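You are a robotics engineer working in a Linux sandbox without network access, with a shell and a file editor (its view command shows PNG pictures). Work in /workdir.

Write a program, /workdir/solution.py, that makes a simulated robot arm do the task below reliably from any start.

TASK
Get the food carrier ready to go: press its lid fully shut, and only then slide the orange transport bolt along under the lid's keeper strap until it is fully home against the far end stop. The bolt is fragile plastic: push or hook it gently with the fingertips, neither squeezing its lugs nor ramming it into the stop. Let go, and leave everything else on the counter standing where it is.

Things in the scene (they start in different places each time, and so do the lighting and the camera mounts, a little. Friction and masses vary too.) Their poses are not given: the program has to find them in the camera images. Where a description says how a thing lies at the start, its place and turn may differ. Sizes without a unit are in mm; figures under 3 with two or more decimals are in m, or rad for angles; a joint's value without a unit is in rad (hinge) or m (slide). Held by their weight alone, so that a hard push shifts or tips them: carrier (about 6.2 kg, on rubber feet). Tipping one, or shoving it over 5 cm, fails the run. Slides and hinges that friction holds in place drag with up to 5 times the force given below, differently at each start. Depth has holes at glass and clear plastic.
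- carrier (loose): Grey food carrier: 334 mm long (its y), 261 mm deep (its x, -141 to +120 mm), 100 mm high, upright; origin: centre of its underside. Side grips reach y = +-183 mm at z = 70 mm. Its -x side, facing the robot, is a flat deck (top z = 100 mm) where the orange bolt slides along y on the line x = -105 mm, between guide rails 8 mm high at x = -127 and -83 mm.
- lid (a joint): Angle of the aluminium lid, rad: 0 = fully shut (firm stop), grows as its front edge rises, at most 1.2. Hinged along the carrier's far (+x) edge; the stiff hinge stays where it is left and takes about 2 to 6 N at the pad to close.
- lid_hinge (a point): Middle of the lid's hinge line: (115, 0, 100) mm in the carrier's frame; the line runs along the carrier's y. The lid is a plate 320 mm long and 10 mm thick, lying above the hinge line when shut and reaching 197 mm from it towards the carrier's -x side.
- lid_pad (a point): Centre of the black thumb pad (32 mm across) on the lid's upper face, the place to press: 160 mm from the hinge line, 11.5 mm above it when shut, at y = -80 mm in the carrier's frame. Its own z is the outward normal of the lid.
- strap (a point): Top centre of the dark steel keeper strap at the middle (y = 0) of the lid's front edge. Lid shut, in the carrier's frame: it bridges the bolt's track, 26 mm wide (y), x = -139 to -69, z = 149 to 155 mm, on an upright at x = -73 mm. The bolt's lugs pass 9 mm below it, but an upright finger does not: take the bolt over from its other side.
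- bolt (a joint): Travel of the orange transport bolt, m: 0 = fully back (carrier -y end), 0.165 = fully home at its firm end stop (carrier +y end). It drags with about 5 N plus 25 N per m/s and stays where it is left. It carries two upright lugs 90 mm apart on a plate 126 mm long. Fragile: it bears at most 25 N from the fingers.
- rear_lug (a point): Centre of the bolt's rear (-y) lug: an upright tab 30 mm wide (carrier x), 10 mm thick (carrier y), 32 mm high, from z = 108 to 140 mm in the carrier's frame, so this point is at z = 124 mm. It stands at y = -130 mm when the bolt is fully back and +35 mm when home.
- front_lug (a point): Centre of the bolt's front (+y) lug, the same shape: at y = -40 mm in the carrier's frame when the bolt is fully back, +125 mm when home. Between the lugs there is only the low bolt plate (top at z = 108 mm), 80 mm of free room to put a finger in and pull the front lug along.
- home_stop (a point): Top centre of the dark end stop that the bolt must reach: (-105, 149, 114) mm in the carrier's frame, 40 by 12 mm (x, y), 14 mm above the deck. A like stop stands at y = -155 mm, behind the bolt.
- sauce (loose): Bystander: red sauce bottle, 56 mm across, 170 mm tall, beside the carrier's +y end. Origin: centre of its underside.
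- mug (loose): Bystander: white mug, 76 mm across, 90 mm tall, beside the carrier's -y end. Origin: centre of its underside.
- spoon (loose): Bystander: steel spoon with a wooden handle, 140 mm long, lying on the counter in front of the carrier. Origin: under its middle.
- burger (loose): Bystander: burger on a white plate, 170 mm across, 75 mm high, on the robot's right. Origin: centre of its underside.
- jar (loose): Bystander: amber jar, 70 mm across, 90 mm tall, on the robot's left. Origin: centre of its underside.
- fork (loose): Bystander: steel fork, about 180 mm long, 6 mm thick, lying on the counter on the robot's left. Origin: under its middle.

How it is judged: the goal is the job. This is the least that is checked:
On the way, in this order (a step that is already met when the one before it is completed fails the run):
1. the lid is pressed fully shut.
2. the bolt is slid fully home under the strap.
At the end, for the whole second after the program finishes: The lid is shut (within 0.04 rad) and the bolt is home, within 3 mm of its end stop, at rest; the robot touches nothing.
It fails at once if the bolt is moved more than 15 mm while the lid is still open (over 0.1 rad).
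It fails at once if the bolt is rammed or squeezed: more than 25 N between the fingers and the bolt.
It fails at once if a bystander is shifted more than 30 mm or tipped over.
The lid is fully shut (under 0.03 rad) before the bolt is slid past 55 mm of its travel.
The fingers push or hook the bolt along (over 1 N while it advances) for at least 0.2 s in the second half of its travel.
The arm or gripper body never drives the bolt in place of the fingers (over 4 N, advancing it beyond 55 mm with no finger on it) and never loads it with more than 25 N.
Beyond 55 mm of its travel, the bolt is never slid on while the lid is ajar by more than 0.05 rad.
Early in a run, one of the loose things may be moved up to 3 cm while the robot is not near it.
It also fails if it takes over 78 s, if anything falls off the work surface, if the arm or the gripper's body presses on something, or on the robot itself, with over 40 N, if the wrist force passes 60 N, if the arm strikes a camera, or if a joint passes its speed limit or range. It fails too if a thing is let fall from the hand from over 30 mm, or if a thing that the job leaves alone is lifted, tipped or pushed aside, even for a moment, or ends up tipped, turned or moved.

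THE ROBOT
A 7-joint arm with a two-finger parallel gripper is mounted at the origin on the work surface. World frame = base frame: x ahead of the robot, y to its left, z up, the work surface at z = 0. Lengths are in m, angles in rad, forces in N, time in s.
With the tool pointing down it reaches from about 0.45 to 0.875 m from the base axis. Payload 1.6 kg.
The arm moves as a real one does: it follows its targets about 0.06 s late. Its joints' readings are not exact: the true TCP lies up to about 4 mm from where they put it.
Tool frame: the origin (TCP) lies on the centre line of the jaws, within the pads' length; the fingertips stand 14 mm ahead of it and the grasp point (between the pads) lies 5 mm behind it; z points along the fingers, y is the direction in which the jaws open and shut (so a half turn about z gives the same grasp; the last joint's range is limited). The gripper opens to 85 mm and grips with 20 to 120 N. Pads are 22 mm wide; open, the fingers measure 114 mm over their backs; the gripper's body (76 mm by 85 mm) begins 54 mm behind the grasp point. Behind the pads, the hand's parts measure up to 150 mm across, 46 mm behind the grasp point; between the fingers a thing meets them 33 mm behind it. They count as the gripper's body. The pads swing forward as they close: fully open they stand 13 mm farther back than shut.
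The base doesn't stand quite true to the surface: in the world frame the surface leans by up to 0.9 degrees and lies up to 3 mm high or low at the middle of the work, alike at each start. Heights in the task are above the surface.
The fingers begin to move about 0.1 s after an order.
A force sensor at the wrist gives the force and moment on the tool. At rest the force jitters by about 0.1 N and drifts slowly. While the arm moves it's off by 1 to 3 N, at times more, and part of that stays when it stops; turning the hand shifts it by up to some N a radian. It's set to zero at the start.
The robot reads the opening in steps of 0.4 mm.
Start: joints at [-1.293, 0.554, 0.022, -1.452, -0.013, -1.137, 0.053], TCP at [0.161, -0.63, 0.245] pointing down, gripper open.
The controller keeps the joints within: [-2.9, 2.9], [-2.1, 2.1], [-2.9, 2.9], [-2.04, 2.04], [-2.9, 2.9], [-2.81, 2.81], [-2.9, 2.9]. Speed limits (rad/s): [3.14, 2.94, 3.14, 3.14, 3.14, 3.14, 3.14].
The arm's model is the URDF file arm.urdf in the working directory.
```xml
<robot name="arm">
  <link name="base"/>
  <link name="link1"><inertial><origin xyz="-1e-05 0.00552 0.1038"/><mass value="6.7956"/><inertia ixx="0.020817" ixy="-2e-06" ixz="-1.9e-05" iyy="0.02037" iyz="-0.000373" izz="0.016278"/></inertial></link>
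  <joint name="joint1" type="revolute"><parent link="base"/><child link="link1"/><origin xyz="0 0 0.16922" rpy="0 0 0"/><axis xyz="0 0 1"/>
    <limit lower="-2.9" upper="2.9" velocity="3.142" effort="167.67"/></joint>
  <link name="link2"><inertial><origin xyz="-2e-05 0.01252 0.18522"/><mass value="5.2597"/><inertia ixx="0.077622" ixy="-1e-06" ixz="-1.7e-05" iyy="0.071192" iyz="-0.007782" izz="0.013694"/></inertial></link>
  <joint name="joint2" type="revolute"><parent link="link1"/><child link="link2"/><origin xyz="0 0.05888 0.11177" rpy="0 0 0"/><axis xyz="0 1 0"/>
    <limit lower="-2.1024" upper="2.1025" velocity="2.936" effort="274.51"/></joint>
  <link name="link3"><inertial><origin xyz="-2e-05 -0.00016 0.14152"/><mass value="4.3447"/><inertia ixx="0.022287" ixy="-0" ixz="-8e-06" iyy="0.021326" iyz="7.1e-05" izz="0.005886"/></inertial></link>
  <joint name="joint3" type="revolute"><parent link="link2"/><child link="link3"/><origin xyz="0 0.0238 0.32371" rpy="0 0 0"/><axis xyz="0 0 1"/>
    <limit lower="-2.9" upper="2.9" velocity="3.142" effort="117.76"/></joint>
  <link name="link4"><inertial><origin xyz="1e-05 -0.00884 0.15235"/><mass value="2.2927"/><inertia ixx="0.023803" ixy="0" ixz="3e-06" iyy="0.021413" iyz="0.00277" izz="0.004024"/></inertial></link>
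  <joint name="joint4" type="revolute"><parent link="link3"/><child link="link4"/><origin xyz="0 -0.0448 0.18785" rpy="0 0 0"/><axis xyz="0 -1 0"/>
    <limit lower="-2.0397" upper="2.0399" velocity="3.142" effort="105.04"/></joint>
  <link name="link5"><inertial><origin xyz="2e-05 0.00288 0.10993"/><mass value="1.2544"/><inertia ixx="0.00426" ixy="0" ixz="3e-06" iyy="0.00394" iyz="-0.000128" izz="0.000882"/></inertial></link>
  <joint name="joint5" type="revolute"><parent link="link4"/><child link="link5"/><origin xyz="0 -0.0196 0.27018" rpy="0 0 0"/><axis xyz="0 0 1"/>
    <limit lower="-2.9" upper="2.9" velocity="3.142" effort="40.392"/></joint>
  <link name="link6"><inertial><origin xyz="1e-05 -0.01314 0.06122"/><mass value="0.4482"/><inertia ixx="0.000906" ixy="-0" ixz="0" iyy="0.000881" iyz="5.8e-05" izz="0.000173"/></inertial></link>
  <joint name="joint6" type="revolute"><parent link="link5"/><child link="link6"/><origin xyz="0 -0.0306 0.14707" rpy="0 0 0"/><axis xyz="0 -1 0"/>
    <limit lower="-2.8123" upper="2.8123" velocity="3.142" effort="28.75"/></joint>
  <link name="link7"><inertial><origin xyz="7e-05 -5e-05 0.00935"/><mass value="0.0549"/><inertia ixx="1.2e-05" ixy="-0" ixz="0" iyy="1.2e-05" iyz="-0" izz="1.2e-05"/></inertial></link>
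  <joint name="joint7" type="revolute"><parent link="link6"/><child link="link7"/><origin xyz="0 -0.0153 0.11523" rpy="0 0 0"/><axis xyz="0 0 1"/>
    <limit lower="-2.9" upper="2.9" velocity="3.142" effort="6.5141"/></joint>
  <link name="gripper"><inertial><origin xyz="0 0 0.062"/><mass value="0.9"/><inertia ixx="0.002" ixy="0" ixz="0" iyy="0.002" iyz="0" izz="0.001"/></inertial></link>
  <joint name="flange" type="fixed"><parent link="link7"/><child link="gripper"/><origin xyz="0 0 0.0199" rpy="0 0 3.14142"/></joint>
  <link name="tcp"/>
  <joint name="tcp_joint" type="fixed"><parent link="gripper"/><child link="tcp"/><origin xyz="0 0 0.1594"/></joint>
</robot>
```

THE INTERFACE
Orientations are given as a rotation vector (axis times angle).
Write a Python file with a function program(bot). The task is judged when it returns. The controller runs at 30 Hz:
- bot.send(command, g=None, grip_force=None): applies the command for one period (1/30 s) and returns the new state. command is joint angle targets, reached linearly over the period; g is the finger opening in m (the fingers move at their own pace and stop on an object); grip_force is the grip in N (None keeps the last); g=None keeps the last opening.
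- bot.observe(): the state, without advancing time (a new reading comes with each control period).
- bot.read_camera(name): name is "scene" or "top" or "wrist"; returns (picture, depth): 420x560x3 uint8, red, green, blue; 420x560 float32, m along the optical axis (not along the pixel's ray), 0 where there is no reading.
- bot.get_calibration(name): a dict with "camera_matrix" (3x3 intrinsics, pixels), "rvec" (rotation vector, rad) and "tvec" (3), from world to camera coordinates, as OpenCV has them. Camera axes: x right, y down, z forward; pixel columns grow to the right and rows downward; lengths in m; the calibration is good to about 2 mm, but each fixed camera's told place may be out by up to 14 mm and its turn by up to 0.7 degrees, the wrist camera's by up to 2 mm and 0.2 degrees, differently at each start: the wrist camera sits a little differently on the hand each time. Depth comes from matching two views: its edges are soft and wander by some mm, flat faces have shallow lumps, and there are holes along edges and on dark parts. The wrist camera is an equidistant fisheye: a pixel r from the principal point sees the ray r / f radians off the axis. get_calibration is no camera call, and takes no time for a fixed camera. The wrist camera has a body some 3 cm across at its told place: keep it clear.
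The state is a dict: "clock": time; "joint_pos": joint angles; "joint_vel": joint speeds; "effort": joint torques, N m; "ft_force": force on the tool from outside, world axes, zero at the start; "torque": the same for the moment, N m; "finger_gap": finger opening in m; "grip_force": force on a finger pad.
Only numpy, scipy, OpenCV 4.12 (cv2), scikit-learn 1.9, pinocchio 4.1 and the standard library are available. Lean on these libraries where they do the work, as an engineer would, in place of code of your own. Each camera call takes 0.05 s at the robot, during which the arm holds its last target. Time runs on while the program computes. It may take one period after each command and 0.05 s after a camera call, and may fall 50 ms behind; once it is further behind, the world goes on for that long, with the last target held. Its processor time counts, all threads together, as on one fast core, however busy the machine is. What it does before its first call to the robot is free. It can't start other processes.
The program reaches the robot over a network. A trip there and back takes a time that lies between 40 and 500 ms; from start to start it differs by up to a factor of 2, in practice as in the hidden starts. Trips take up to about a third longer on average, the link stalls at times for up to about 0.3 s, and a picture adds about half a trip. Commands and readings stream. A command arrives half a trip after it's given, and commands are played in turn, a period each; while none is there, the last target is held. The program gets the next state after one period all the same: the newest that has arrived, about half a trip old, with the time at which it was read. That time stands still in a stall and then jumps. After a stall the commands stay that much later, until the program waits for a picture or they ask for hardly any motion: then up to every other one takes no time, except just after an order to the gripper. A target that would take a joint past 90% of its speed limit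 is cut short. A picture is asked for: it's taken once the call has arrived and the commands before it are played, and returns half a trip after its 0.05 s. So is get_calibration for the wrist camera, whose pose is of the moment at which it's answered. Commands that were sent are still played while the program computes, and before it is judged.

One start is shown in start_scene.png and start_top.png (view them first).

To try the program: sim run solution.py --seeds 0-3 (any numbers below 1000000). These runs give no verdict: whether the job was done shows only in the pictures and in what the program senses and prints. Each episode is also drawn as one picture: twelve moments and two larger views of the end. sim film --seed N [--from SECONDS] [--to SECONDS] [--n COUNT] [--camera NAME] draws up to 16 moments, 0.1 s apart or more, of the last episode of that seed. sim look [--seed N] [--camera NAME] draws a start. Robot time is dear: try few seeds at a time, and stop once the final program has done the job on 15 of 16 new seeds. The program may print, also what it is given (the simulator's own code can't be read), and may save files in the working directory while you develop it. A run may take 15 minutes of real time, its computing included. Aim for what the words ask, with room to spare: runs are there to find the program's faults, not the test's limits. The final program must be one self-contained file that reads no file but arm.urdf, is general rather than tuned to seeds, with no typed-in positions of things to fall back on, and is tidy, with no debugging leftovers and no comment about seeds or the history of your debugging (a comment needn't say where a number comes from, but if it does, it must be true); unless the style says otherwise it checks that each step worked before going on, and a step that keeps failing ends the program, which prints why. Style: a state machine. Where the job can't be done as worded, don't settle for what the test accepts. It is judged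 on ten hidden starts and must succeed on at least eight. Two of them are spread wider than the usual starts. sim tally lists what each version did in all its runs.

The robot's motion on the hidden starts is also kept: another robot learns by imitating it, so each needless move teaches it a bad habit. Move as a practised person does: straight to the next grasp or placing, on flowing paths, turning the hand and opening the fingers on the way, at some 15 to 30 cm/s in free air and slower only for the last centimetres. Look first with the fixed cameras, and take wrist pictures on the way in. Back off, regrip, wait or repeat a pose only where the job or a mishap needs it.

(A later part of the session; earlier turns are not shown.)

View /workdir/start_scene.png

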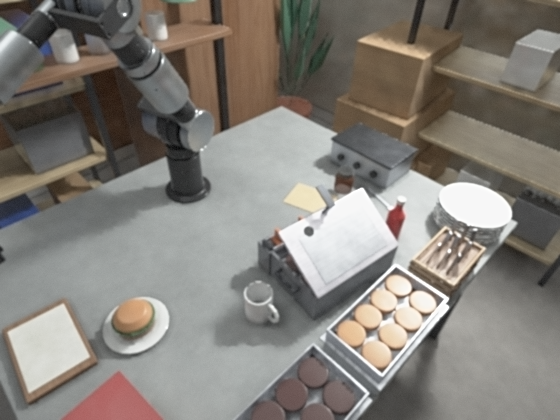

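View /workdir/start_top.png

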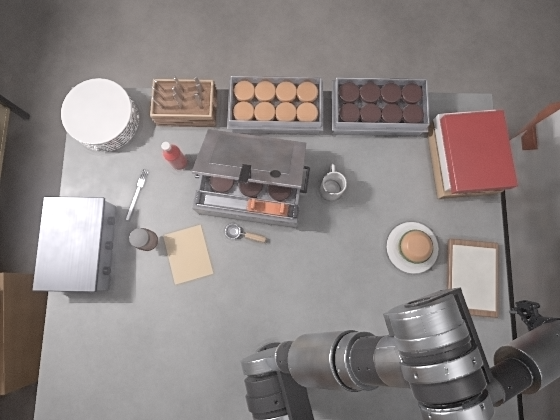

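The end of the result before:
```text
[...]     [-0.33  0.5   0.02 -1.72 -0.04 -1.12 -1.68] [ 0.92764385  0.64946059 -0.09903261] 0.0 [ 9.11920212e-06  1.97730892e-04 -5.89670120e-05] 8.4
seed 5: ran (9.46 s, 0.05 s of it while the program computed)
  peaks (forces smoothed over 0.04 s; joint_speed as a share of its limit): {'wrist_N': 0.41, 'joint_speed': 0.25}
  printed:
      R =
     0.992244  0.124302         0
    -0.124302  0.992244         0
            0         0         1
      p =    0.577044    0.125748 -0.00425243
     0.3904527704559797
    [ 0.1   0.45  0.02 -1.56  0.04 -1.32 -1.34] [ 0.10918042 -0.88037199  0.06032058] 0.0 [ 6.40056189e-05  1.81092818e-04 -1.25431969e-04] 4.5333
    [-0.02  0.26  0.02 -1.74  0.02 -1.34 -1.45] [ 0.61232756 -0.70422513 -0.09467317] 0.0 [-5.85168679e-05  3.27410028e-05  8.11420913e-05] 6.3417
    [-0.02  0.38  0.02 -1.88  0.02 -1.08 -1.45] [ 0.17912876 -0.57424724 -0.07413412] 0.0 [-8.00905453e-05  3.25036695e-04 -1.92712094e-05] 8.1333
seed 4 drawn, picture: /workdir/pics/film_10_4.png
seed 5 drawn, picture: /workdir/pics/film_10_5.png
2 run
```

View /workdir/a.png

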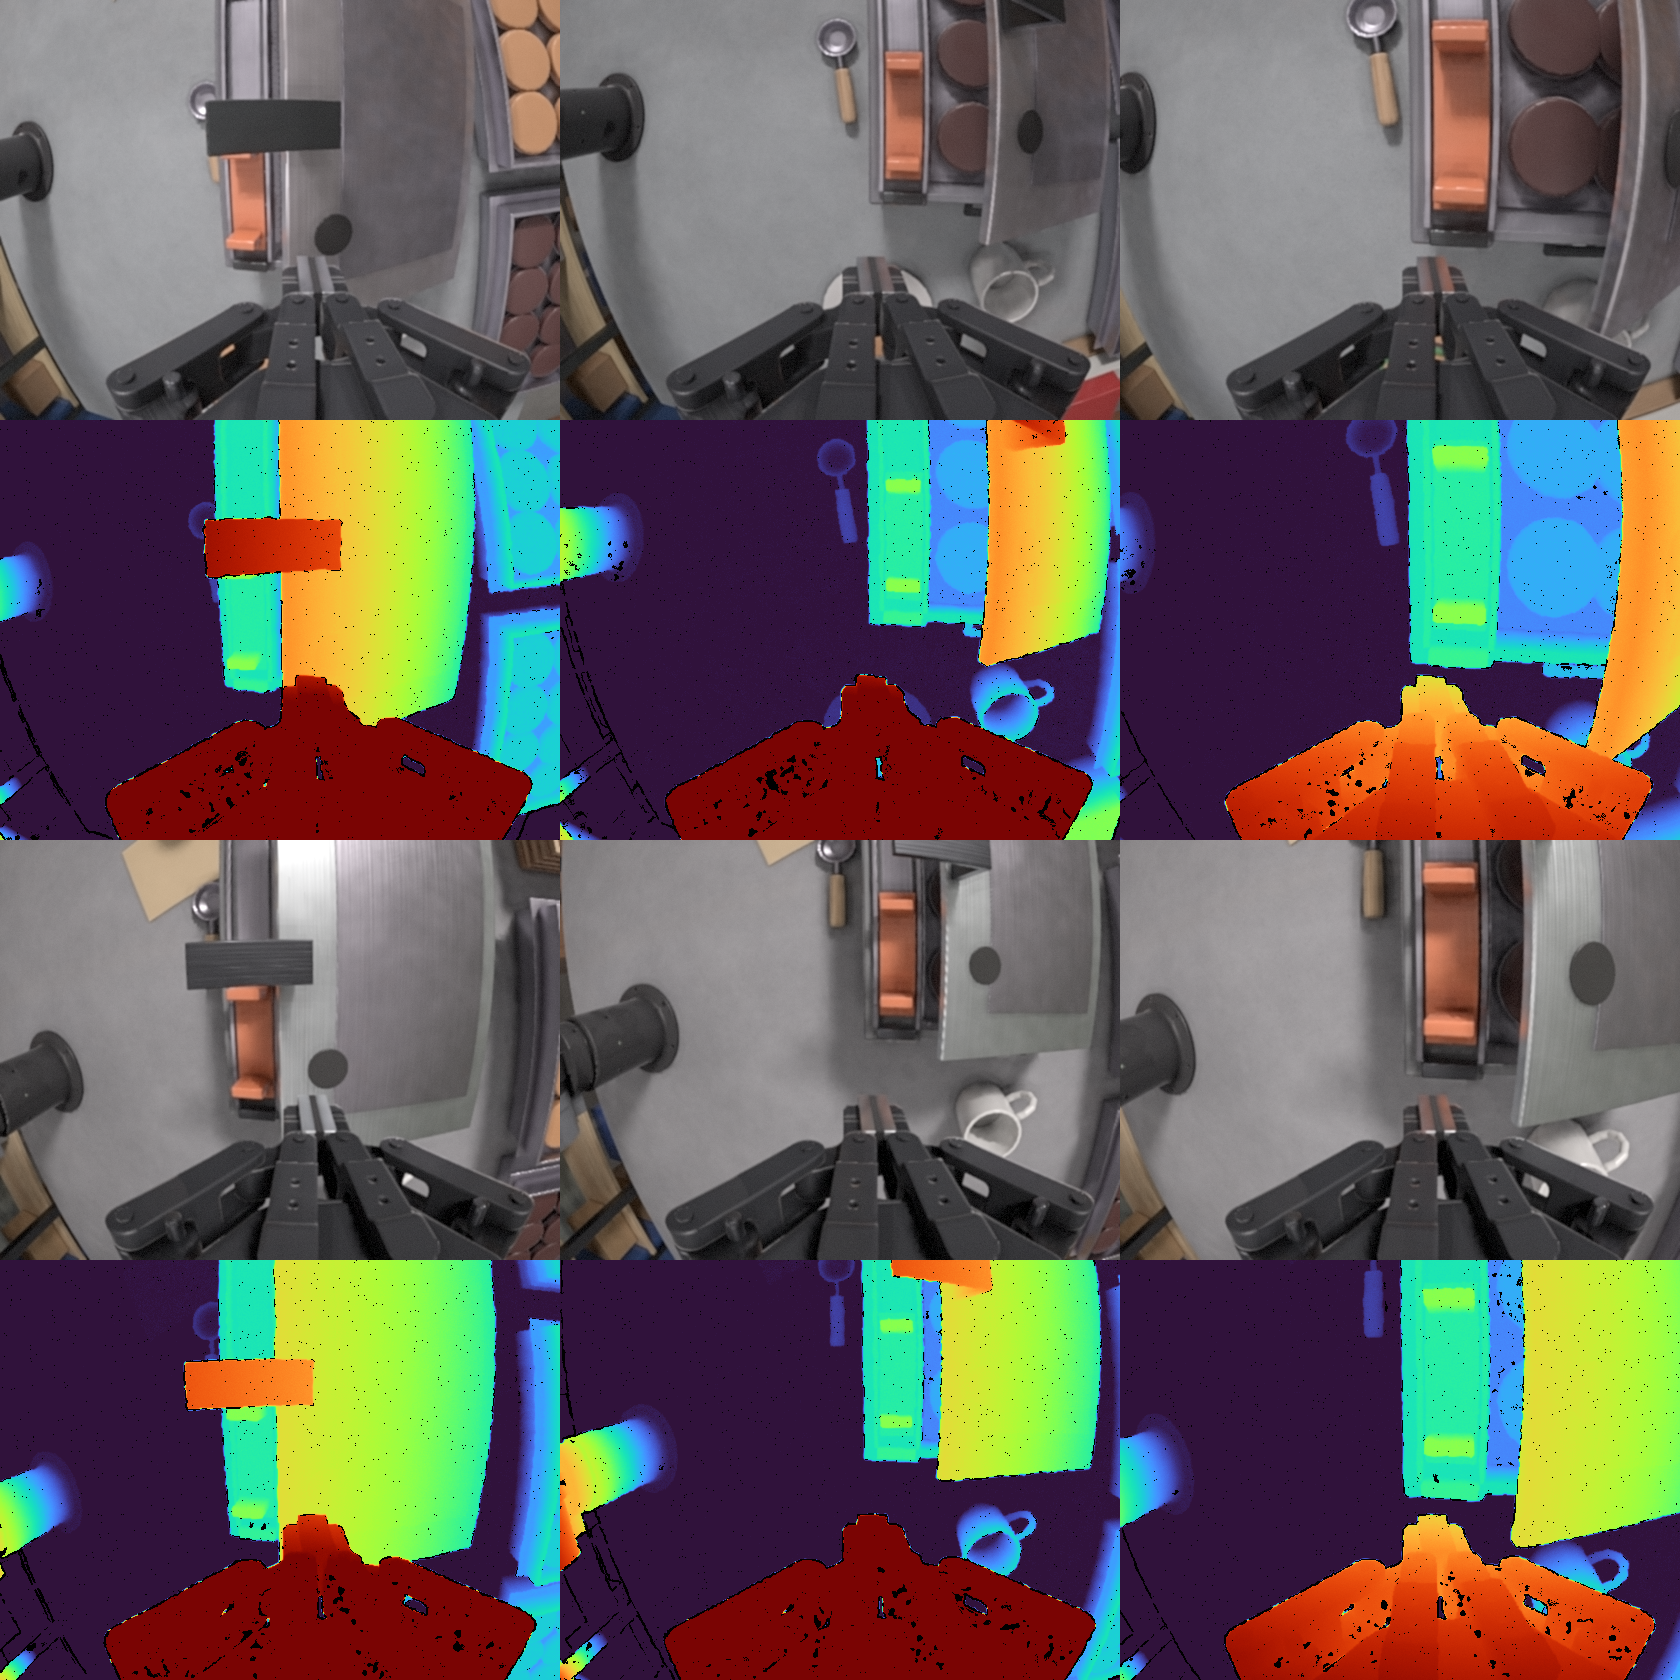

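```bash
cd /workdir; cat > fit.py <<'E'
exec(open('base.py').read())
HINGE=np.array([.115,0,.1])
BODY,LID,BOLT=0,1,2
PARTS=[(BODY,(-600,600),(-600,600),(-50,0)),
 (BODY,(-141,-70),(-167,167),(0,100)),
 (BODY,(-130,-124),(-150,150),(100,108)),(BODY,(-86,-80),(-150,150),(100,108)),
 (BODY,(-125,-85),(143,155),(100,114)),(BODY,(-125,-85),(-161,-149),(100,114)),
 (LID,(-82,115),(-160,160),(100,110)),(LID,(-139,-69),(-13,13),(149,155)),(LID,(-77,-69),(-13,13),(110,149)),
 (BOLT,(-122,-88),(-148,-22),(100,108)),(BOLT,(-120,-90),(-135,-125),(108,140)),(BOLT,(-120,-90),(-45,-35),(108,140))]
KIND=np.array([p[0] for p in PARTS]);EXT=np.array([p[1:] for p in PARTS])*1e-3
CEN=EXT.mean(2);HALF=np.diff(EXT,axis=2)[...,0]/2
def resid(P,T,a,s):
    L=(P-T.translation)@T.rotation
    Ra=pin.utils.rotate('y',a)
    F=np.stack([L,(L-HINGE)@Ra+HINGE,L-[0,s,0]])
    rel=F[KIND]-CEN[:,None];q=np.abs(rel)-HALF[:,None]
    out=np.maximum(q,0);dist=np.sqrt((out**2).sum(2))+np.minimum(q.max(2),0)
    k=dist.argmin(0);i=np.arange(len(P));r=dist[k,i]
    n=np.where(r[:,None]>0,out[k,i]/np.maximum(r,1e-9)[:,None],np.eye(3)[q[k,i].argmax(1)])*np.sign(rel[k,i])
    lid=KIND[k]==LID;n[lid]=n[lid]@Ra.T
    J=np.c_[n,np.cross(L,n),lid*np.cross(L-HINGE,n)[:,1],(KIND[k]==BOLT)*n[:,1]]
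    return r,J,k,L
def fit(P,T,a,s,scales=(.02,.02,.015,.01,.01,.007,.005,.005,.004,.003,.003,.002,.002,.002,.002,.002,.002)):
    for c in scales:
        r,J,k,L=resid(P,T,a,s)
        w=1/(1+(r/c)**2)**2
        x=np.linalg.solve((J.T*w)@J+np.diag([.5]*3+[.01]*4+[.5]),(J.T*w)@r)
        T=T*pin.exp6(x[:6]);a+=x[6];s+=x[7]
    return T,a,s
E
cat > v4.py <<'E'
exec(open('fit.py').read())
import pickle,glob,time
rows=[]
for f in sorted(glob.glob('data/h_*')):
    o=pickle.load(open(f,'rb'))
    T0,a0=coarse(*o['top']);print('coarse',T0.translation,a0)
    ims=[]
    for j,(rgb,d,c,*q) in enumerate([o['top']]+o['w']):
        P=cloud(d,c['camera_matrix'],campose(c),j>0);ok=d>0
        if j: ok&=np.linalg.norm((P-fk(q[0]).translation)@fk(q[0]).rotation*[1,.5,0],axis=2)+1*(((P-fk(q[0]).translation)@fk(q[0]).rotation)[...,2]>.005)>.05
        L=(P-T0.translation)@T0.rotation;ok&=(abs(L[...,0])<.22)&(abs(L[...,1])<.22)
        Q=P[ok];C=rgb[ok];Qs=Q[np.random.default_rng(0).choice(len(Q),6000)]
        t=time.time();T,a,s=fit(Qs,T0,a0,0.);t=time.time()-t
        print(j,(T.translation*1e3).round(1),np.degrees(pin.rpy.matrixToRpy(T.rotation)).round(2),round(a,4),round(s*1e3,1),t)
        r,J,k,L=resid(Q,T,a,s)
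        print('   ',[ (int((k==i).sum()),round(np.median(r[(k==i)&(abs(r)<.005)])*1e3,1)) for i in range(len(PARTS)) if ((k==i)&(abs(r)<.005)).any()])
        if j in(1,3):
            im=np.zeros((900,900,3),'u1');u=((L[:,0]+.17)*2500).astype(int);v=((.18-L[:,1])*2500).astype(int);m=(u>=0)&(u<899)&(v>=0)&(v<899)&(L[:,2]>.02)
            col=cv2.applyColorMap(np.clip(128+r*128/.005,0,255).astype('u1')[:,None],cv2.COLORMAP_TURBO)[:,0]
            for du in(0,1):
              for dv in(0,1): im[v[m]+dv,u[m]+du]=col[m]
            ims.append(im)
        if j==3:
            im=np.zeros((900,900,3),'u1')
            m=(abs(L[:,1]+.085)<.02);u=((L[:,0]+.16)*8000).astype(int);v=((.14-L[:,2])*8000).astype(int);m&=(u>=0)&(u<899)&(v>=0)&(v<450);im[v[m],u[m]]=255
            m=(abs(L[:,0]+.105)<.01);u=((L[:,1]+.18)*5000).astype(int);v=((.25-L[:,2])*5000).astype(int);m&=(u>=0)&(u<899)&(v>=450)&(v<899);im[v[m],u[m]]=C[m][:,::-1]
            ims.append(im)
    rows.append(np.hstack(ims))
cv2.imwrite('a.png',np.vstack(rows))
E
python3 v4.py
```

View /workdir/a.png

View /workdir/pics/film_10_4.png

```text
coarse [ 0.61272625 -0.05484842 -0.01479872] 0.6277660218189056
0 [611.8 -63.7 -14. ] [ -0.27   0.3  -10.03] 0.5965 10.8 0.14667010307312012
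    [(6467, np.float64(-0.1)), (3500, np.float64(0.5)), (285, np.float64(-0.2)), (114, np.float64(-0.3)), (68, np.float64(-0.6)), (61, np.float64(-0.8)), (5574, np.float64(0.1)), (132, np.float64(0.1)), (34, np.float64(1.7)), (347, np.float64(-0.5)), (65, np.float64(0.1)), (60, np.float64(-0.2))]
1 [625.2 -66.    1.2] [ 0.18 -0.35 -9.01] 0.5896 11.1 0.13294553756713867
    [(14693, np.float64(-0.3)), (6887, np.float64(0.4)), (1295, np.float64(-0.6)), (1231, np.float64(-0.8)), (486, np.float64(-0.0)), (58481, np.float64(0.1)), (7112, np.float64(-0.3)), (126, np.float64(2.8)), (2532, np.float64(-0.2)), (626, np.float64(0.0)), (145, np.float64(-0.1))]
2 [624.5 -65.2   2.1] [ 0.14 -0.4  -9.31] 0.5905 10.8 0.12531638145446777
    [(16592, np.float64(0.0)), (16256, np.float64(0.3)), (1384, np.float64(-0.4)), (980, np.float64(-0.5)), (615, np.float64(-0.1)), (26610, np.float64(0.0)), (661, np.float64(-0.6)), (1050, np.float64(0.2)), (3550, np.float64(-0.1)), (575, np.float64(0.0)), (592, np.float64(-0.1))]
3 [623.3 -66.1   1.6] [ 0.01 -0.34 -9.23] 0.5895 11.4 0.12447595596313477
    [(24872, np.float64(0.1)), (27206, np.float64(0.2)), (2442, np.float64(-0.3)), (1838, np.float64(-0.4)), (1345, np.float64(0.1)), (16998, np.float64(0.0)), (7631, np.float64(-0.1)), (1451, np.float64(-0.1)), (1518, np.float64(0.0))]
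coarse [ 0.5770441   0.12574832 -0.00425243] 0.3904527704559797
0 [577.4 116.   -3.8] [-0.2   0.39 -7.45] 0.3699 9.5 0.12167716026306152
    [(8068, np.float64(-0.3)), (2400, np.float64(0.3)), (262, np.float64(-0.5)), (104, np.float64(-0.3)), (72, np.float64(-0.1)), (66, np.float64(-0.7)), (5558, np.float64(-0.2)), (177, np.float64(-0.2)), (36, np.float64(1.8)), (366, np.float64(-0.2)), (69, np.float64(0.3)), (61, np.float64(-0.6))]
1 [5.845e+02 1.190e+02 5.000e-01] [ 0.48 -0.13 -5.66] 0.3666 11.3 0.11481881141662598
    [(18325, np.float64(-0.6)), (5532, np.float64(0.2)), (1560, np.float64(-0.3)), (336, np.float64(1.3)), (529, np.float64(-0.2)), (58930, np.float64(0.2)), (5849, np.float64(-0.4)), (153, np.float64(1.6)), (2942, np.float64(-0.3)), (802, np.float64(0.1)), (574, np.float64(-0.5))]
2 [583.2 119.    1.5] [ 0.38 -0.41 -6.58] 0.3725 10.6 0.12006711959838867
    [(15696, np.float64(-0.3)), (7232, np.float64(0.3)), (1389, np.float64(-0.4)), (861, np.float64(-0.5)), (597, np.float64(0.0)), (31893, np.float64(0.1)), (2223, np.float64(-0.7)), (372, np.float64(0.7)), (3367, np.float64(-0.0)), (512, np.float64(0.2)), (540, np.float64(-0.2))]
3 [582.9 115.8   2.2] [ 0.23 -0.65 -7.04] 0.3706 11.6 0.11462926864624023
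    [(14425, np.float64(0.0)), (13415, np.float64(0.1)), (2185, np.float64(-0.3)), (1662, np.float64(-0.6)), (1178, np.float64(0.1)), (36622, np.float64(0.1)), (7037, np.float64(-0.2)), (1269, np.float64(-0.1)), (1359, np.float64(-0.3))]
```

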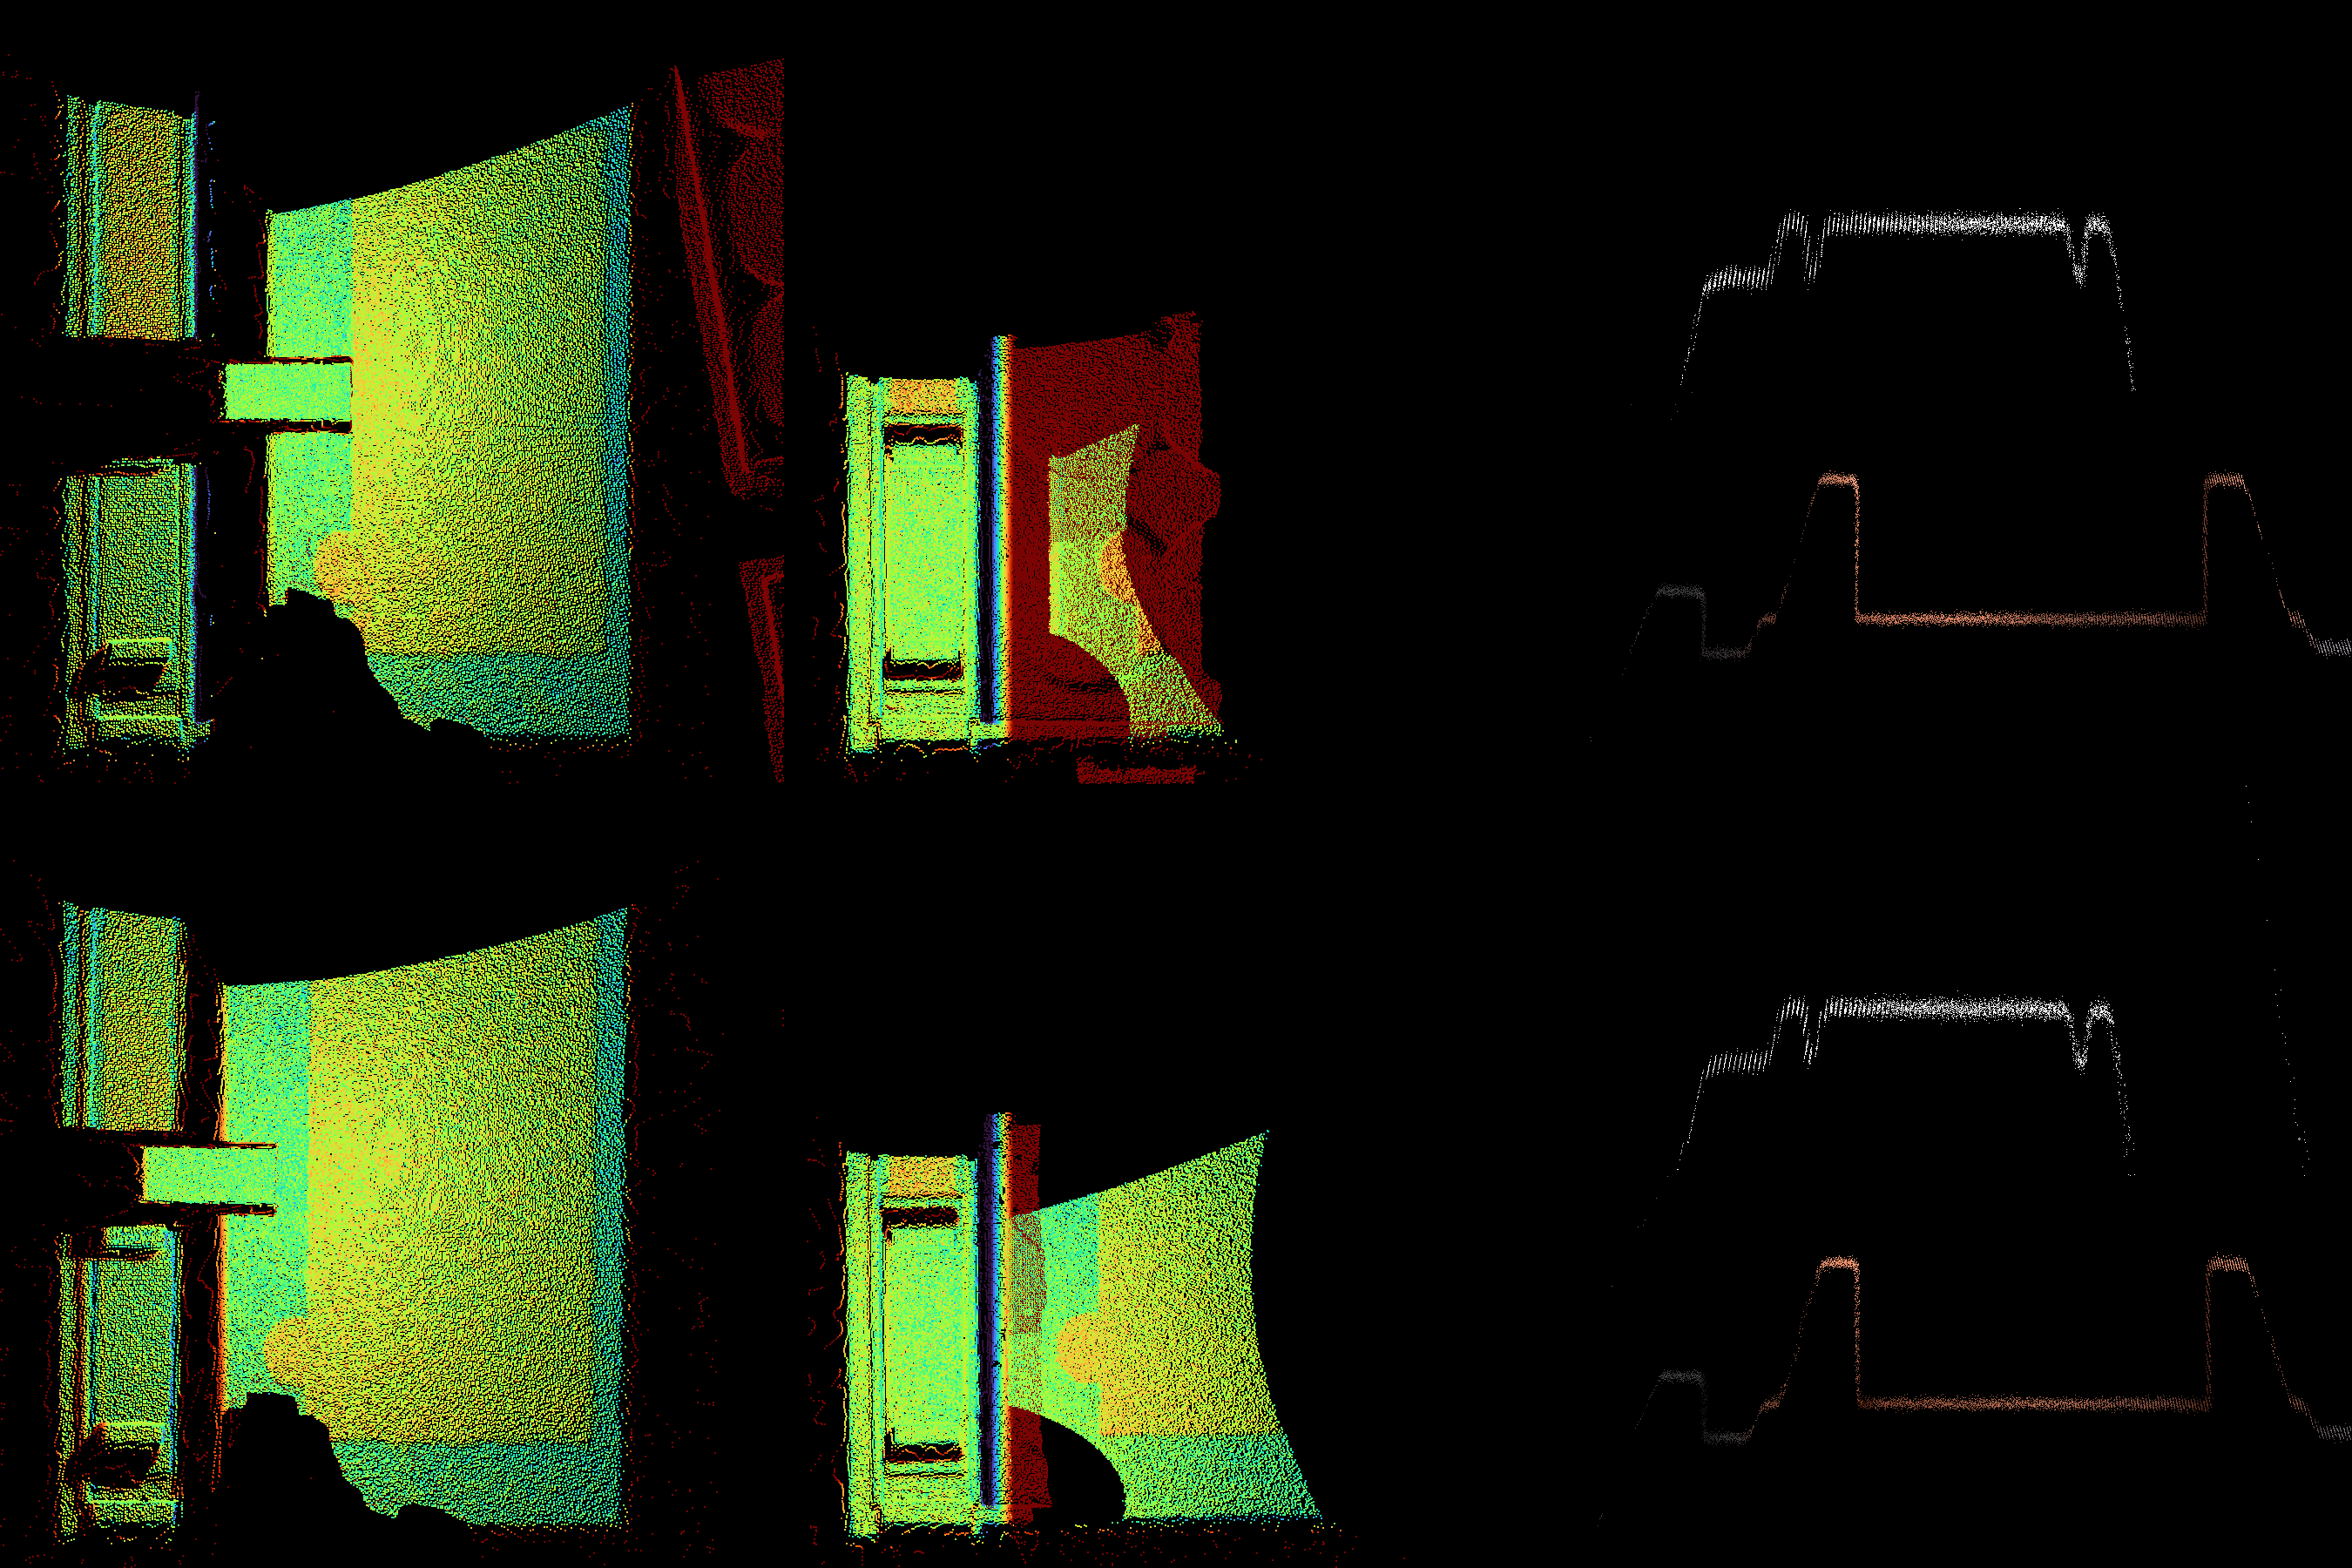

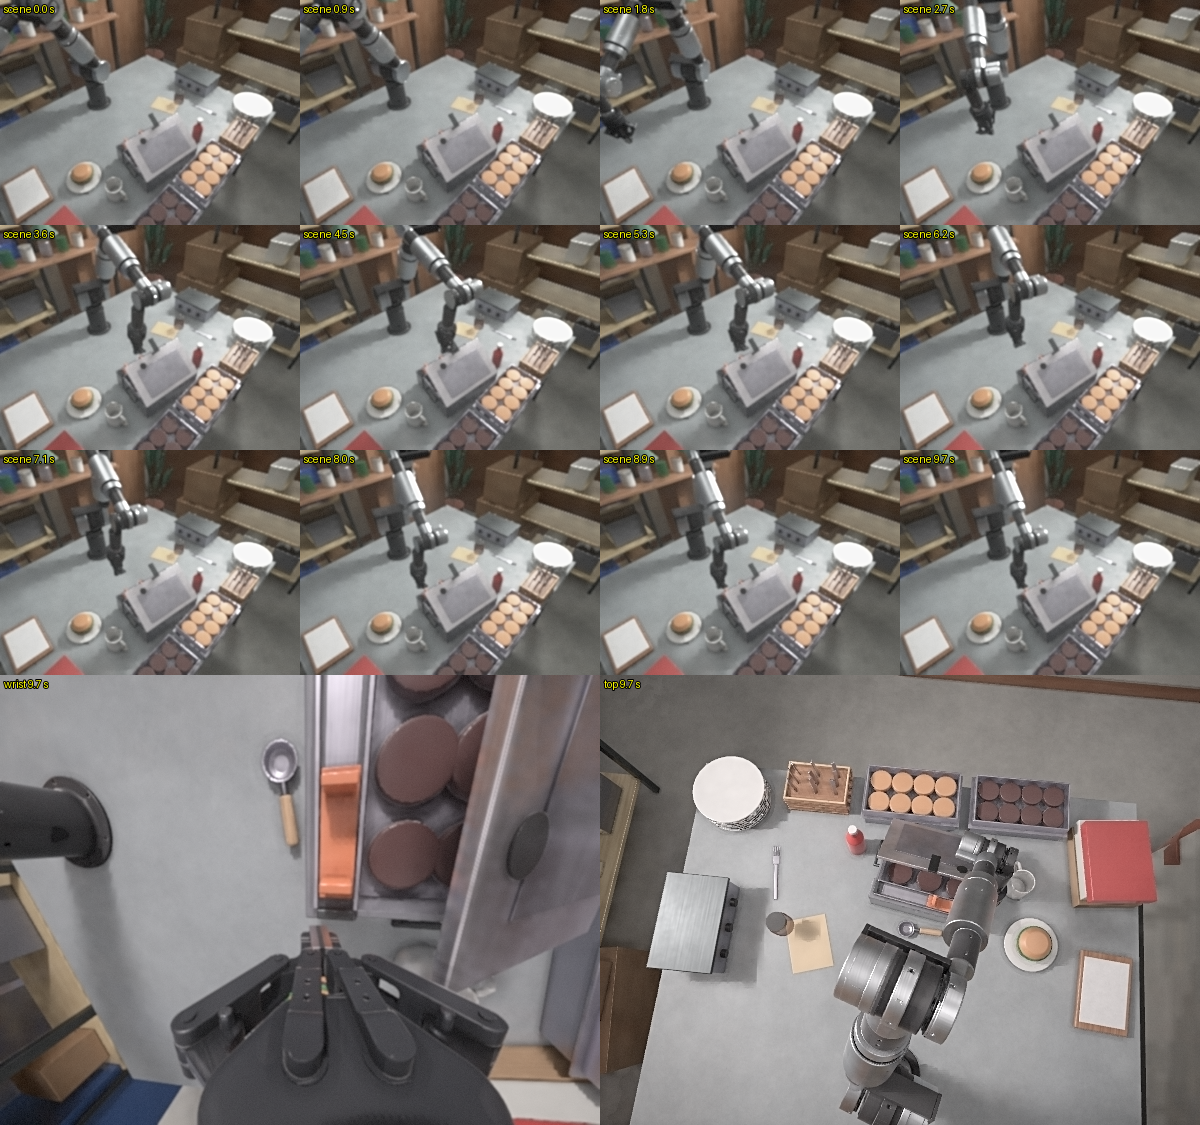

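```bash
cd /workdir; cat > solution.py <<'E'
"""Shut the food carrier's lid, then slide its transport bolt home.

The shut fingers are used as one pusher, with the jaws across the bolt's track and the
wrist camera looking ahead along it. A box model of the carrier is fitted to the depth
pictures: roughly from the top camera, then from the wrist camera before each contact.
Both firm stops are found by feel.

A hand pose is (x, y, z, yaw, lean): the fingertips' place in the world, the turn about
the vertical, and how far the wrist leans towards the carrier's hinge.
"""
from dataclasses import dataclass, replace

import cv2
import numpy as np
import pinocchio as pin
from scipy.ndimage import convolve1d
from scipy.signal.windows import hann

DT = 1 / 30

# The carrier, in its own frame.
HINGE = np.array([0.115, 0.0, 0.100])
PAD = np.array([-0.045, -0.080, 0.1115])
TRACK_X = -0.105
REAR_FACE, FRONT_FACE = -0.135, -0.045      # the lugs' -y faces, bolt fully back
STRAP_HALF = 0.013
HOME = 0.165
BODY, LID, BOLT = range(3)
PARTS = {                                   # link and x, y, z extents in mm
    "counter": (BODY, (-600, 600), (-600, 600), (-50, 0)),
    "deck": (BODY, (-141, -79), (-167, 167), (0, 100)),
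    "near rail": (BODY, (-129.5, -124.5), (-150, 150), (100, 108)),
    "far rail": (BODY, (-85.5, -80.5), (-150, 150), (100, 108)),
    "home stop": (BODY, (-125, -85), (143, 155), (100, 114)),
    "back stop": (BODY, (-125, -85), (-161, -149), (100, 114)),
    "lid": (LID, (-82, 115), (-160, 160), (100, 110)),
    "strap": (LID, (-139, -69), (-13, 13), (149, 155)),
    "plate": (BOLT, (-123, -87), (-148, -22), (100, 108)),
    "rear lug": (BOLT, (-120, -90), (-135, -125), (108, 140)),
    "front lug": (BOLT, (-120, -90), (-45, -35), (108, 140)),
}
PART_LINK = np.array([part[0] for part in PARTS.values()])
PART_EXTENT = np.array([part[1:] for part in PARTS.values()]) / 1000
PART_CENTRE = PART_EXTENT.mean(axis=2)
PART_HALF = np.ptp(PART_EXTENT, axis=2) / 2

# The hand.
TIP_AHEAD = 0.014                           # fingertips ahead of the TCP
FINGER_HALF = 0.011                         # half a pad's width, along the track
TIP_HALF = 0.007                            # half the shut tips' thickness
WRIST_BEHIND = 0.3085                       # joint 6 behind the fingertips
ELBOW_MAX = 1.96
HAND_DOWN = np.array([[0.0, 1, 0], [1, 0, 0], [0, 0, -1]])

# The plan.
PUSH_Z = 0.124                              # fingertip height at a lug
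OVER_Z = 0.175                              # fingertip height over lugs and strap
HANDOVER = 0.108                            # bolt travel at which the finger changes lugs
LUG_GAP = 0.010                             # the finger comes down this far behind a lug
FREE, NEAR, TOUCH = 0.28, 0.15, 0.03        # speeds
LID_SHUT = 0.02
HOME_WITHIN = 0.002
TRIES = 3


class Failure(Exception):
    """The job cannot go on."""


@dataclass
class Carrier:
    pose: pin.SE3
    lid: float
    bolt: float

    def hand_at(self, point, lean):
        """Hand pose, square to the carrier, with the fingertips at a point of its frame."""
        yaw = pin.rpy.matrixToRpy(self.pose.rotation)[2]
        return np.r_[self.pose * np.asarray(point, float), yaw, lean]

    def local(self, points):
        return (points - self.pose.translation) @ self.pose.rotation


def pad_at(lid):
    return HINGE + pin.utils.rotate("y", lid) @ (PAD - HINGE)


# ---------------------------------------------------------------- seeing

def camera_pose(calibration):
    rotation = cv2.Rodrigues(np.asarray(calibration["rvec"], float))[0]
    return pin.SE3(rotation, np.asarray(calibration["tvec"], float)).inverse()


def back_project(depth, matrix, pose, fisheye=False, step=1):
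    """Points of the pixels that have a depth, in the frame that the camera's pose is in."""
    rows, cols = np.nonzero(depth[::step, ::step] > 0)
    rows, cols = rows * step, cols * step
    rays = (np.c_[cols, rows] - matrix[:2, 2]) / np.diag(matrix)[:2]
    if fisheye:
        angle = np.linalg.norm(rays, axis=1, keepdims=True) + 1e-9
        rays *= np.tan(angle) / angle
    points = np.c_[rays, np.ones(len(rays))] * depth[rows, cols, None]
    return points @ pose.rotation.T + pose.translation


def model_distance(carrier, points):
    """Each point's signed distance to the model, its Jacobian and the nearest part.

    The Jacobian's columns are the carrier's twist, the lid's angle and the bolt's travel.
    """
    local = carrier.local(points)
    lid_turn = pin.utils.rotate("y", carrier.lid)
    in_link = np.stack([local, (local - HINGE) @ lid_turn + HINGE, local - [0, carrier.bolt, 0]])
    offset = in_link[PART_LINK] - PART_CENTRE[:, None]
    excess = np.abs(offset) - PART_HALF[:, None]
    outside = np.maximum(excess, 0)
    distances = np.linalg.norm(outside, axis=2) + np.minimum(excess.max(axis=2), 0)
    part = distances.argmin(axis=0)
    nearest = part, np.arange(len(points))
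    distance = distances[nearest]
    normal = np.sign(offset[nearest]) * np.where(
        distance[:, None] > 0,
        outside[nearest] / np.maximum(distance, 1e-9)[:, None],
        np.eye(3)[excess[nearest].argmax(axis=1)])
    on_lid, on_bolt = PART_LINK[part] == LID, PART_LINK[part] == BOLT
    normal[on_lid] = normal[on_lid] @ lid_turn.T
    jacobian = np.c_[normal, np.cross(local, normal),
                     on_lid * np.cross(local - HINGE, normal)[:, 1], on_bolt * normal[:, 1]]
    return distance, jacobian, part


def spread(indices, count):
    """At most count of the indices, always chosen alike."""
    return np.random.default_rng(0).permutation(indices)[:count]


def fit_model(carrier, points, scales):
    """Robust Gauss-Newton fit, a step per outlier scale; small parts get an equal say."""
    distance, _, part = model_distance(carrier, points)
    close = np.abs(distance) < 3 * scales[0]
    points = points[np.concatenate(
        [spread(np.flatnonzero(close & (part == k)), 250) for k in range(len(PARTS))])]
    damping = np.diag([0.5] * 3 + [0.01] * 4 + [0.5])
    for scale in scales:
        distance, jacobian, _ = model_distance(carrier, points)
        weighted = jacobian.T / (1 + (distance / scale) ** 2) ** 2
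        step = np.linalg.solve(weighted @ jacobian + damping, weighted @ distance)
        carrier = Carrier(carrier.pose * pin.exp6(step[:6]),
                          carrier.lid + step[6], carrier.bolt + step[7])
    return carrier


def refine(carrier, points, rough):
    """Fit the model to the points about it; rough if it may be centimetres out."""
    about = np.flatnonzero((np.abs(carrier.local(points)[:, :2]) < 0.21).all(axis=1))
    points = points[spread(about, 14000)]
    if rough:
        carrier = fit_model(carrier, points[:4000], np.geomspace(0.03, 0.006, 14))
    return fit_model(carrier, points, np.geomspace(0.005, 0.0012, 12))


def find_carrier(picture, depth, calibration):
    """The carrier in a top picture, found by its orange bolt; None if that is not seen."""
    points = back_project(depth, np.asarray(calibration["camera_matrix"]), camera_pose(calibration))
    radius = np.hypot(points[:, 0], points[:, 1])
    in_reach = (points[:, 0] > 0.2) & (radius < 0.9)
    counter = points[in_reach & (np.abs(points[:, 2]) < 0.04)][::10]
    design, flat = np.c_[counter[:, :2], np.ones(len(counter))], slice(None)
    for tolerance in (0.015, 0.008, 0.005, 0.005):
        plane = np.linalg.lstsq(design[flat], counter[flat, 2], rcond=None)[0]
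        flat = np.abs(design @ plane - counter[:, 2]) < tolerance
    points[:, 2] -= points[:, :2] @ plane[:2] + plane[2]

    hue, saturation, value = cv2.cvtColor(picture, cv2.COLOR_RGB2HSV)[depth > 0].T
    orange = np.zeros(depth.shape, np.uint8)
    orange[depth > 0] = (in_reach & (hue > 3) & (hue < 20) & (saturation > 70) & (value > 50)
                         & (points[:, 2] > 0.098) & (points[:, 2] < 0.15))
    count, labels, stats, _ = cv2.connectedComponentsWithStats(
        cv2.morphologyEx(orange, cv2.MORPH_CLOSE, np.ones((3, 3), np.uint8)))
    for label in 1 + np.argsort(-stats[1:, cv2.CC_STAT_AREA]):
        blob = points[((labels == label) & (orange > 0))[depth > 0], :2]
        if len(blob) < 120:
            return None
        axes = np.linalg.svd(blob - blob.mean(axis=0), full_matrices=False)[2]
        width, length = np.ptp(np.percentile(blob @ axes[::-1].T, [2, 98], axis=0), axis=0)
        if 0.09 < length < 0.15 and width < 0.055:
            break
    else:
        return None

    along = axes[0] * np.sign(axes[0, 1])
    turn = pin.utils.rotate("z", np.arctan2(-along[0], along[1]))
    origin = np.r_[blob.mean(axis=0), 0] - turn @ PART_CENTRE[list(PARTS).index("plate")] * [1, 1, 0]
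    x, y, z = ((points - origin) @ turn).T
    deck = (np.abs(x - TRACK_X) < 0.03) & (np.abs(z - 0.105) < 0.012) & (np.abs(y) < 0.35)
    middle = np.percentile(y[deck], [3, 97]).mean()
    lid = (np.abs(y - middle) < 0.12) & (x > -0.06) & (x < 0.09) & (z > 0.102)
    if not lid.any():
        return None
    guess = Carrier(pin.SE3(turn, origin + turn[:, 1] * middle),
                    np.median(np.arctan2(z[lid] - 0.11, HINGE[0] - x[lid])), -middle)
    return refine(guess, points, rough=True)


# ---------------------------------------------------------------- moving

class Arm:
    """Fingertip motion, the felt force and the wrist camera."""

    def __init__(self, bot):
        self.model = pin.buildModelFromUrdf("arm.urdf")
        self.data = self.model.createData()
        tcp = self.model.frames[self.model.getFrameId("tcp")]
        self.tip = self.model.addFrame(pin.Frame(
            "tip", tcp.parentJoint, tcp.placement * pin.SE3(np.eye(3), np.array([0, 0, TIP_AHEAD])),
            pin.FrameType.OP_FRAME))
        self.data = self.model.createData()
        self.bot = bot
        self.state = bot.observe()
        self.joints = np.array(self.state["joint_pos"])
        start = self.forward(self.joints)
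        self.pose = np.r_[start.translation, pin.rpy.matrixToRpy(start.rotation @ HAND_DOWN.T)[2], 0]
        calibration = bot.get_calibration("wrist")
        self.camera_matrix = np.asarray(calibration["camera_matrix"])
        self.camera_mount = start.inverse() * camera_pose(calibration)

    def forward(self, joints):
        pin.framesForwardKinematics(self.model, self.data, np.asarray(joints))
        return self.data.oMf[self.tip].copy()

    def inverse(self, pose, joints):
        """Joints for a hand pose, with the upper arm's roll left as it is."""
        goal = pin.SE3(pin.rpy.rpyToMatrix(0, pose[4], pose[3]) @ HAND_DOWN, pose[:3].copy())
        for _ in range(40):
            error = pin.log6(self.forward(joints).actInv(goal)).vector
            if np.abs(error).max() < 1e-6:
                return joints
            jacobian = pin.computeFrameJacobian(self.model, self.data, joints, self.tip, pin.LOCAL)
            jacobian[:, 2] = 0
            joints = joints + np.linalg.lstsq(jacobian, error, rcond=1e-4)[0]
        raise Failure("the carrier is out of reach")

    @property
    def force(self):
        return np.asarray(self.state["ft_force"])

    @property
    def place(self):
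        """Where the fingertips were when the force was read."""
        return self.forward(self.state["joint_pos"]).translation

    def step(self, pose):
        joints = self.inverse(pose, self.joints)
        if (np.abs(joints) > self.model.upperPositionLimit - 0.02).any():
            raise Failure("the carrier stands where a joint would pass its range")
        self.pose, self.joints = pose, joints
        self.state = self.bot.send(joints, g=0.0, grip_force=40)

    def path(self, legs, blend=0.4):
        """A pose per period along straight legs (pose, speed), corners and ends rounded off."""
        poses = np.array([self.pose] + [pose for pose, _ in legs])
        moves = np.diff(poses, axis=0)
        lengths = np.maximum(np.linalg.norm(moves[:, :3], axis=1), 0.2 * np.abs(moves[:, 3:]).max(axis=1))
        times = np.r_[0, np.cumsum(lengths / [speed for _, speed in legs] + 1e-6)]
        window = hann(2 * round(blend / DT / 2) + 1)
        ticks = np.arange(-blend / 2 + 2 * DT, times[-1] + blend / 2, DT)
        corners = np.column_stack([np.interp(ticks, times, column) for column in poses.T])
        return convolve1d(corners, window / window.sum(), axis=0, mode="nearest")

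    def move(self, legs, blend=0.4):
        for pose in self.path(legs, blend):
            self.step(pose)

    def wrist_points(self):
        """What the wrist camera sees beside the hand, in the world frame."""
        for _ in range(2):
            self.step(self.pose)
        depth = self.bot.read_camera("wrist")[1]
        points = back_project(depth, self.camera_matrix, self.camera_mount, fisheye=True, step=2)
        on_hand = (points[:, 2] < 0.004) & (np.abs(points[:, :2]) < [0.045, 0.08]).all(axis=1)
        hand = self.forward(self.joints)
        return points[~on_hand] @ hand.rotation.T + hand.translation
E
cat > dbg.py <<'E'

import pickle,time
LOG=[];PICS=[]
def program(bot):
    arm=Arm(bot)
    tag=['a']
    st=arm.step
    def step(p):
        st(p);LOG.append((tag[0],arm.state['clock'],p[:3].copy(),arm.place,arm.force,arm.state['finger_gap']))
    arm.step=step
    def show(c): print(tag[0],round(arm.state['clock'],2),(c.pose.translation*1e3).round(1),np.degrees(pin.rpy.matrixToRpy(c.pose.rotation)).round(2),round(c.lid,4),round(c.bolt*1e3,1),arm.joints.round(2))
    def look(c,rough):
        P=arm.wrist_points();n=refine(c,P,rough);PICS.append((P,c,n));show(n);return n
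    def creep(d,v,rise,far):
        for i in range(6): arm.step(arm.pose)
        f0=-arm.force@d
        for i in range(int(far/v*30)):
            arm.step(arm.pose+np.r_[d*v/30,0,0])
            if -arm.force@d>f0+rise: break
        for i in range(15): arm.step(arm.pose)
    c=find_carrier(*bot.read_camera('top'),bot.get_calibration('top'));show(c)
    lean=.25
    arm.move([(c.hand_at(pad_at(c.lid)+[0,0,.09],lean),FREE)],.8)
    c=look(c,True);tag[0]='lid'
    arm.move([(c.hand_at(pad_at(c.lid+.12),lean),NEAR)]+[(c.hand_at(pad_at(a),lean),.08) for a in np.linspace(c.lid,.04,10)])
    tag[0]='lidcreep';creep(-c.pose.rotation[:,2],.003,10,.012)
    c=replace(c,lid=0);tag[0]='b'
    y=REAR_FACE+c.bolt-FINGER_HALF-LUG_GAP
    arm.move([(c.hand_at(PAD+[0,-.01,.05],lean),NEAR),(c.hand_at([TRACK_X,y,OVER_Z],lean),NEAR)])
    c=look(c,False);tag[0]='push'
    y=REAR_FACE+c.bolt-FINGER_HALF
    H=lambda y,z=PUSH_Z:c.hand_at([TRACK_X,y,z],lean)
    e=REAR_FACE+HANDOVER-FINGER_HALF
    arm.move([(H(y-LUG_GAP),.1),(H(y+.02),.02),(H(e),.05)])
    c=replace(c,bolt=HANDOVER);tag[0]='c'
    arm.move([(H(e-.005),.05),(H(e-.005,OVER_Z+.003),NEAR),(H(.04,OVER_Z+.003),NEAR)])
    c=look(c,False);tag[0]='pull'
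    y=FRONT_FACE+c.bolt-FINGER_HALF;e=FRONT_FACE+HOME-FINGER_HALF
    arm.move([(H(y-LUG_GAP),.1),(H(y+.005),.02),(H(e-.004),.04)])
    tag[0]='pullcreep';creep(c.pose.rotation[:,1],.0015,5,.010)
    cp=c.pose
    c=replace(c,bolt=HOME);tag[0]='d'
    arm.move([(H(e-.008),.05),(H(e-.015,OVER_Z),NEAR)])
    c=look(c,False)
    pickle.dump((LOG,[(P,(a.pose.homogeneous,a.lid,a.bolt),(b.pose.homogeneous,b.lid,b.bolt)) for P,a,b in PICS],cp.homogeneous),open("data/r_%d.pkl"%(time.time()*1000),"wb"))
E
cat > v5.py <<'E'
from solution import *
import pickle,glob,time
def show(c): return str(((c.pose.translation*1e3).round(1),np.degrees(pin.rpy.matrixToRpy(c.pose.rotation)).round(2),round(float(c.lid),4),round(float(c.bolt*1e3),1)))
for f in sorted(glob.glob('data/g_*')+glob.glob('data/h_*')):
    o=pickle.load(open(f,'rb'));t=time.process_time();c=find_carrier(*o['top']);print(show(c),time.process_time()-t)
    for rgb,d,cal,q in o.get('w',[]):
        P=back_project(d,cal['camera_matrix'],camera_pose(cal),True,2);t=time.process_time();n=refine(c,P,True);print('   ',show(n),time.process_time()-t)
    if 'w' in o:
        rgb,d,cal,q=o['w'][0];P=back_project(d,cal['camera_matrix'],camera_pose(cal),True,2);n=refine(c,P,True)
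        for r in(.03,.05):
          E=[]
          for a in np.arange(0,6.28,.52):
            g=Carrier(pin.SE3(n.pose.rotation@pin.utils.rotate('z',.04),n.pose.translation+[r*np.cos(a),r*np.sin(a),0]),n.lid,n.bolt);m=refine(g,P,True)
            E.append((round(float(np.linalg.norm(m.pose.translation-n.pose.translation)*1e3),1),round(float(m.bolt-n.bolt)*1e3,1)))
          print(r,E)
E
python3 v5.py
```

```text
(array([583.8, -24.5,   0.8]), array([ 0.05, -0.07,  8.72]), 0.4705, 11.9) 0.5999064450000002
(array([ 5.757e+02, -1.830e+01,  5.000e-01]), array([ 0.19,  0.05, -6.98]), 0.5884, 20.9) 0.5579259350000001
(array([ 5.634e+02, -2.920e+01,  4.000e-01]), array([-0.12,  0.09,  2.25]), 0.6772, 28.0) 0.5337094210000002
(array([ 572.7, -130.4,    0.6]), array([0.22, 0.23, 2.68]), 0.3896, 14.1) 0.5497361729999999
(array([536.5,  44.2,   0.8]), array([-0.09,  0.12,  0.89]), 0.7391, 18.7) 0.5287841090000001
(array([612.3, -65. ,   1.2]), array([  0.18,  -0.05, -10.48]), 0.596, 12.3) 0.5461740129999999
(array([5.779e+02, 1.147e+02, 1.000e-01]), array([-0.01,  0.22, -7.23]), 0.3649, 12.4) 0.541362049
(array([578.3,  68.5,   0.9]), array([  0.21,   0.04, -24.89]), 0.4634, 27.0) 0.5562711070000006
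(array([ 6.125e+02, -6.470e+01,  1.000e-01]), array([ -0.04,   0.02, -10.18]), 0.5997, 12.4) 0.5587167439999998
    (array([623.6, -65.6,   0.9]), array([ 0.24, -0.24, -8.95]), 0.592, 11.2) 0.098067833
    (array([624.9, -65.2,   2.2]), array([ 0.12, -0.43, -9.02]), 0.5864, 11.1) 0.06721891000000024
    (array([633.8, -75.2,  17.7]), array([  0.47,  -4.38, -10.68]), 0.5377, 16.7) 0.0693338059999995
0.03 [(0.8, 0.2), (10.8, 10.0), (0.6, 0.1), (0.4, 0.1), (0.6, 0.2), (0.5, 0.2), (0.6, 0.2), (0.5, 0.2), (0.3, -0.0), (0.2, 0.1), (0.6, 0.1), (0.9, 0.4), (0.6, 0.2)]
0.05 [(9.8, -75.4), (0.6, 0.1), (9.8, 9.8), (0.3, 0.1), (0.3, -0.1), (0.7, 0.2), (0.7, 0.2), (0.9, 0.2), (0.2, 0.1), (0.3, -79.5), (0.9, -8.4), (0.6, -0.2), (9.1, -73.1)]
(array([5.779e+02, 1.158e+02, 3.000e-01]), array([-0.1 ,  0.11, -7.42]), 0.3695, 10.2) 0.3953668280000002
    (array([5.810e+02, 1.178e+02, 3.000e-01]), array([ 0.41, -0.14, -6.17]), 0.3722, 11.6) 0.14407780500000023
    (array([583.1, 118. ,   1.5]), array([ 0.26, -0.45, -6.67]), 0.3698, 11.2) 0.06569268500000014
    (array([583.9, 115.4,   2. ]), array([ 0.21, -0.6 , -7.12]), 0.3692, 11.9) 0.07064046200000007
0.03 [(9.1, 5.1), (0.7, 0.0), (0.1, 0.0), (0.2, -0.1), (0.3, -0.1), (0.9, -0.3), (0.9, -0.3), (0.9, -0.1), (0.4, -0.1), (0.1, 0.2), (0.8, 0.1), (0.5, 0.2), (8.7, 5.4)]
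0.05 [(0.7, 0.0), (6.3, 10.1), (1.1, 7.0), (0.2, -0.3), (1.0, -0.2), (1.1, 9.5), (1.1, -0.1), (0.2, -0.0), (0.6, -0.0), (0.3, -80.0), (0.5, -0.2), (7.2, 5.1), (0.6, 0.2)]
```

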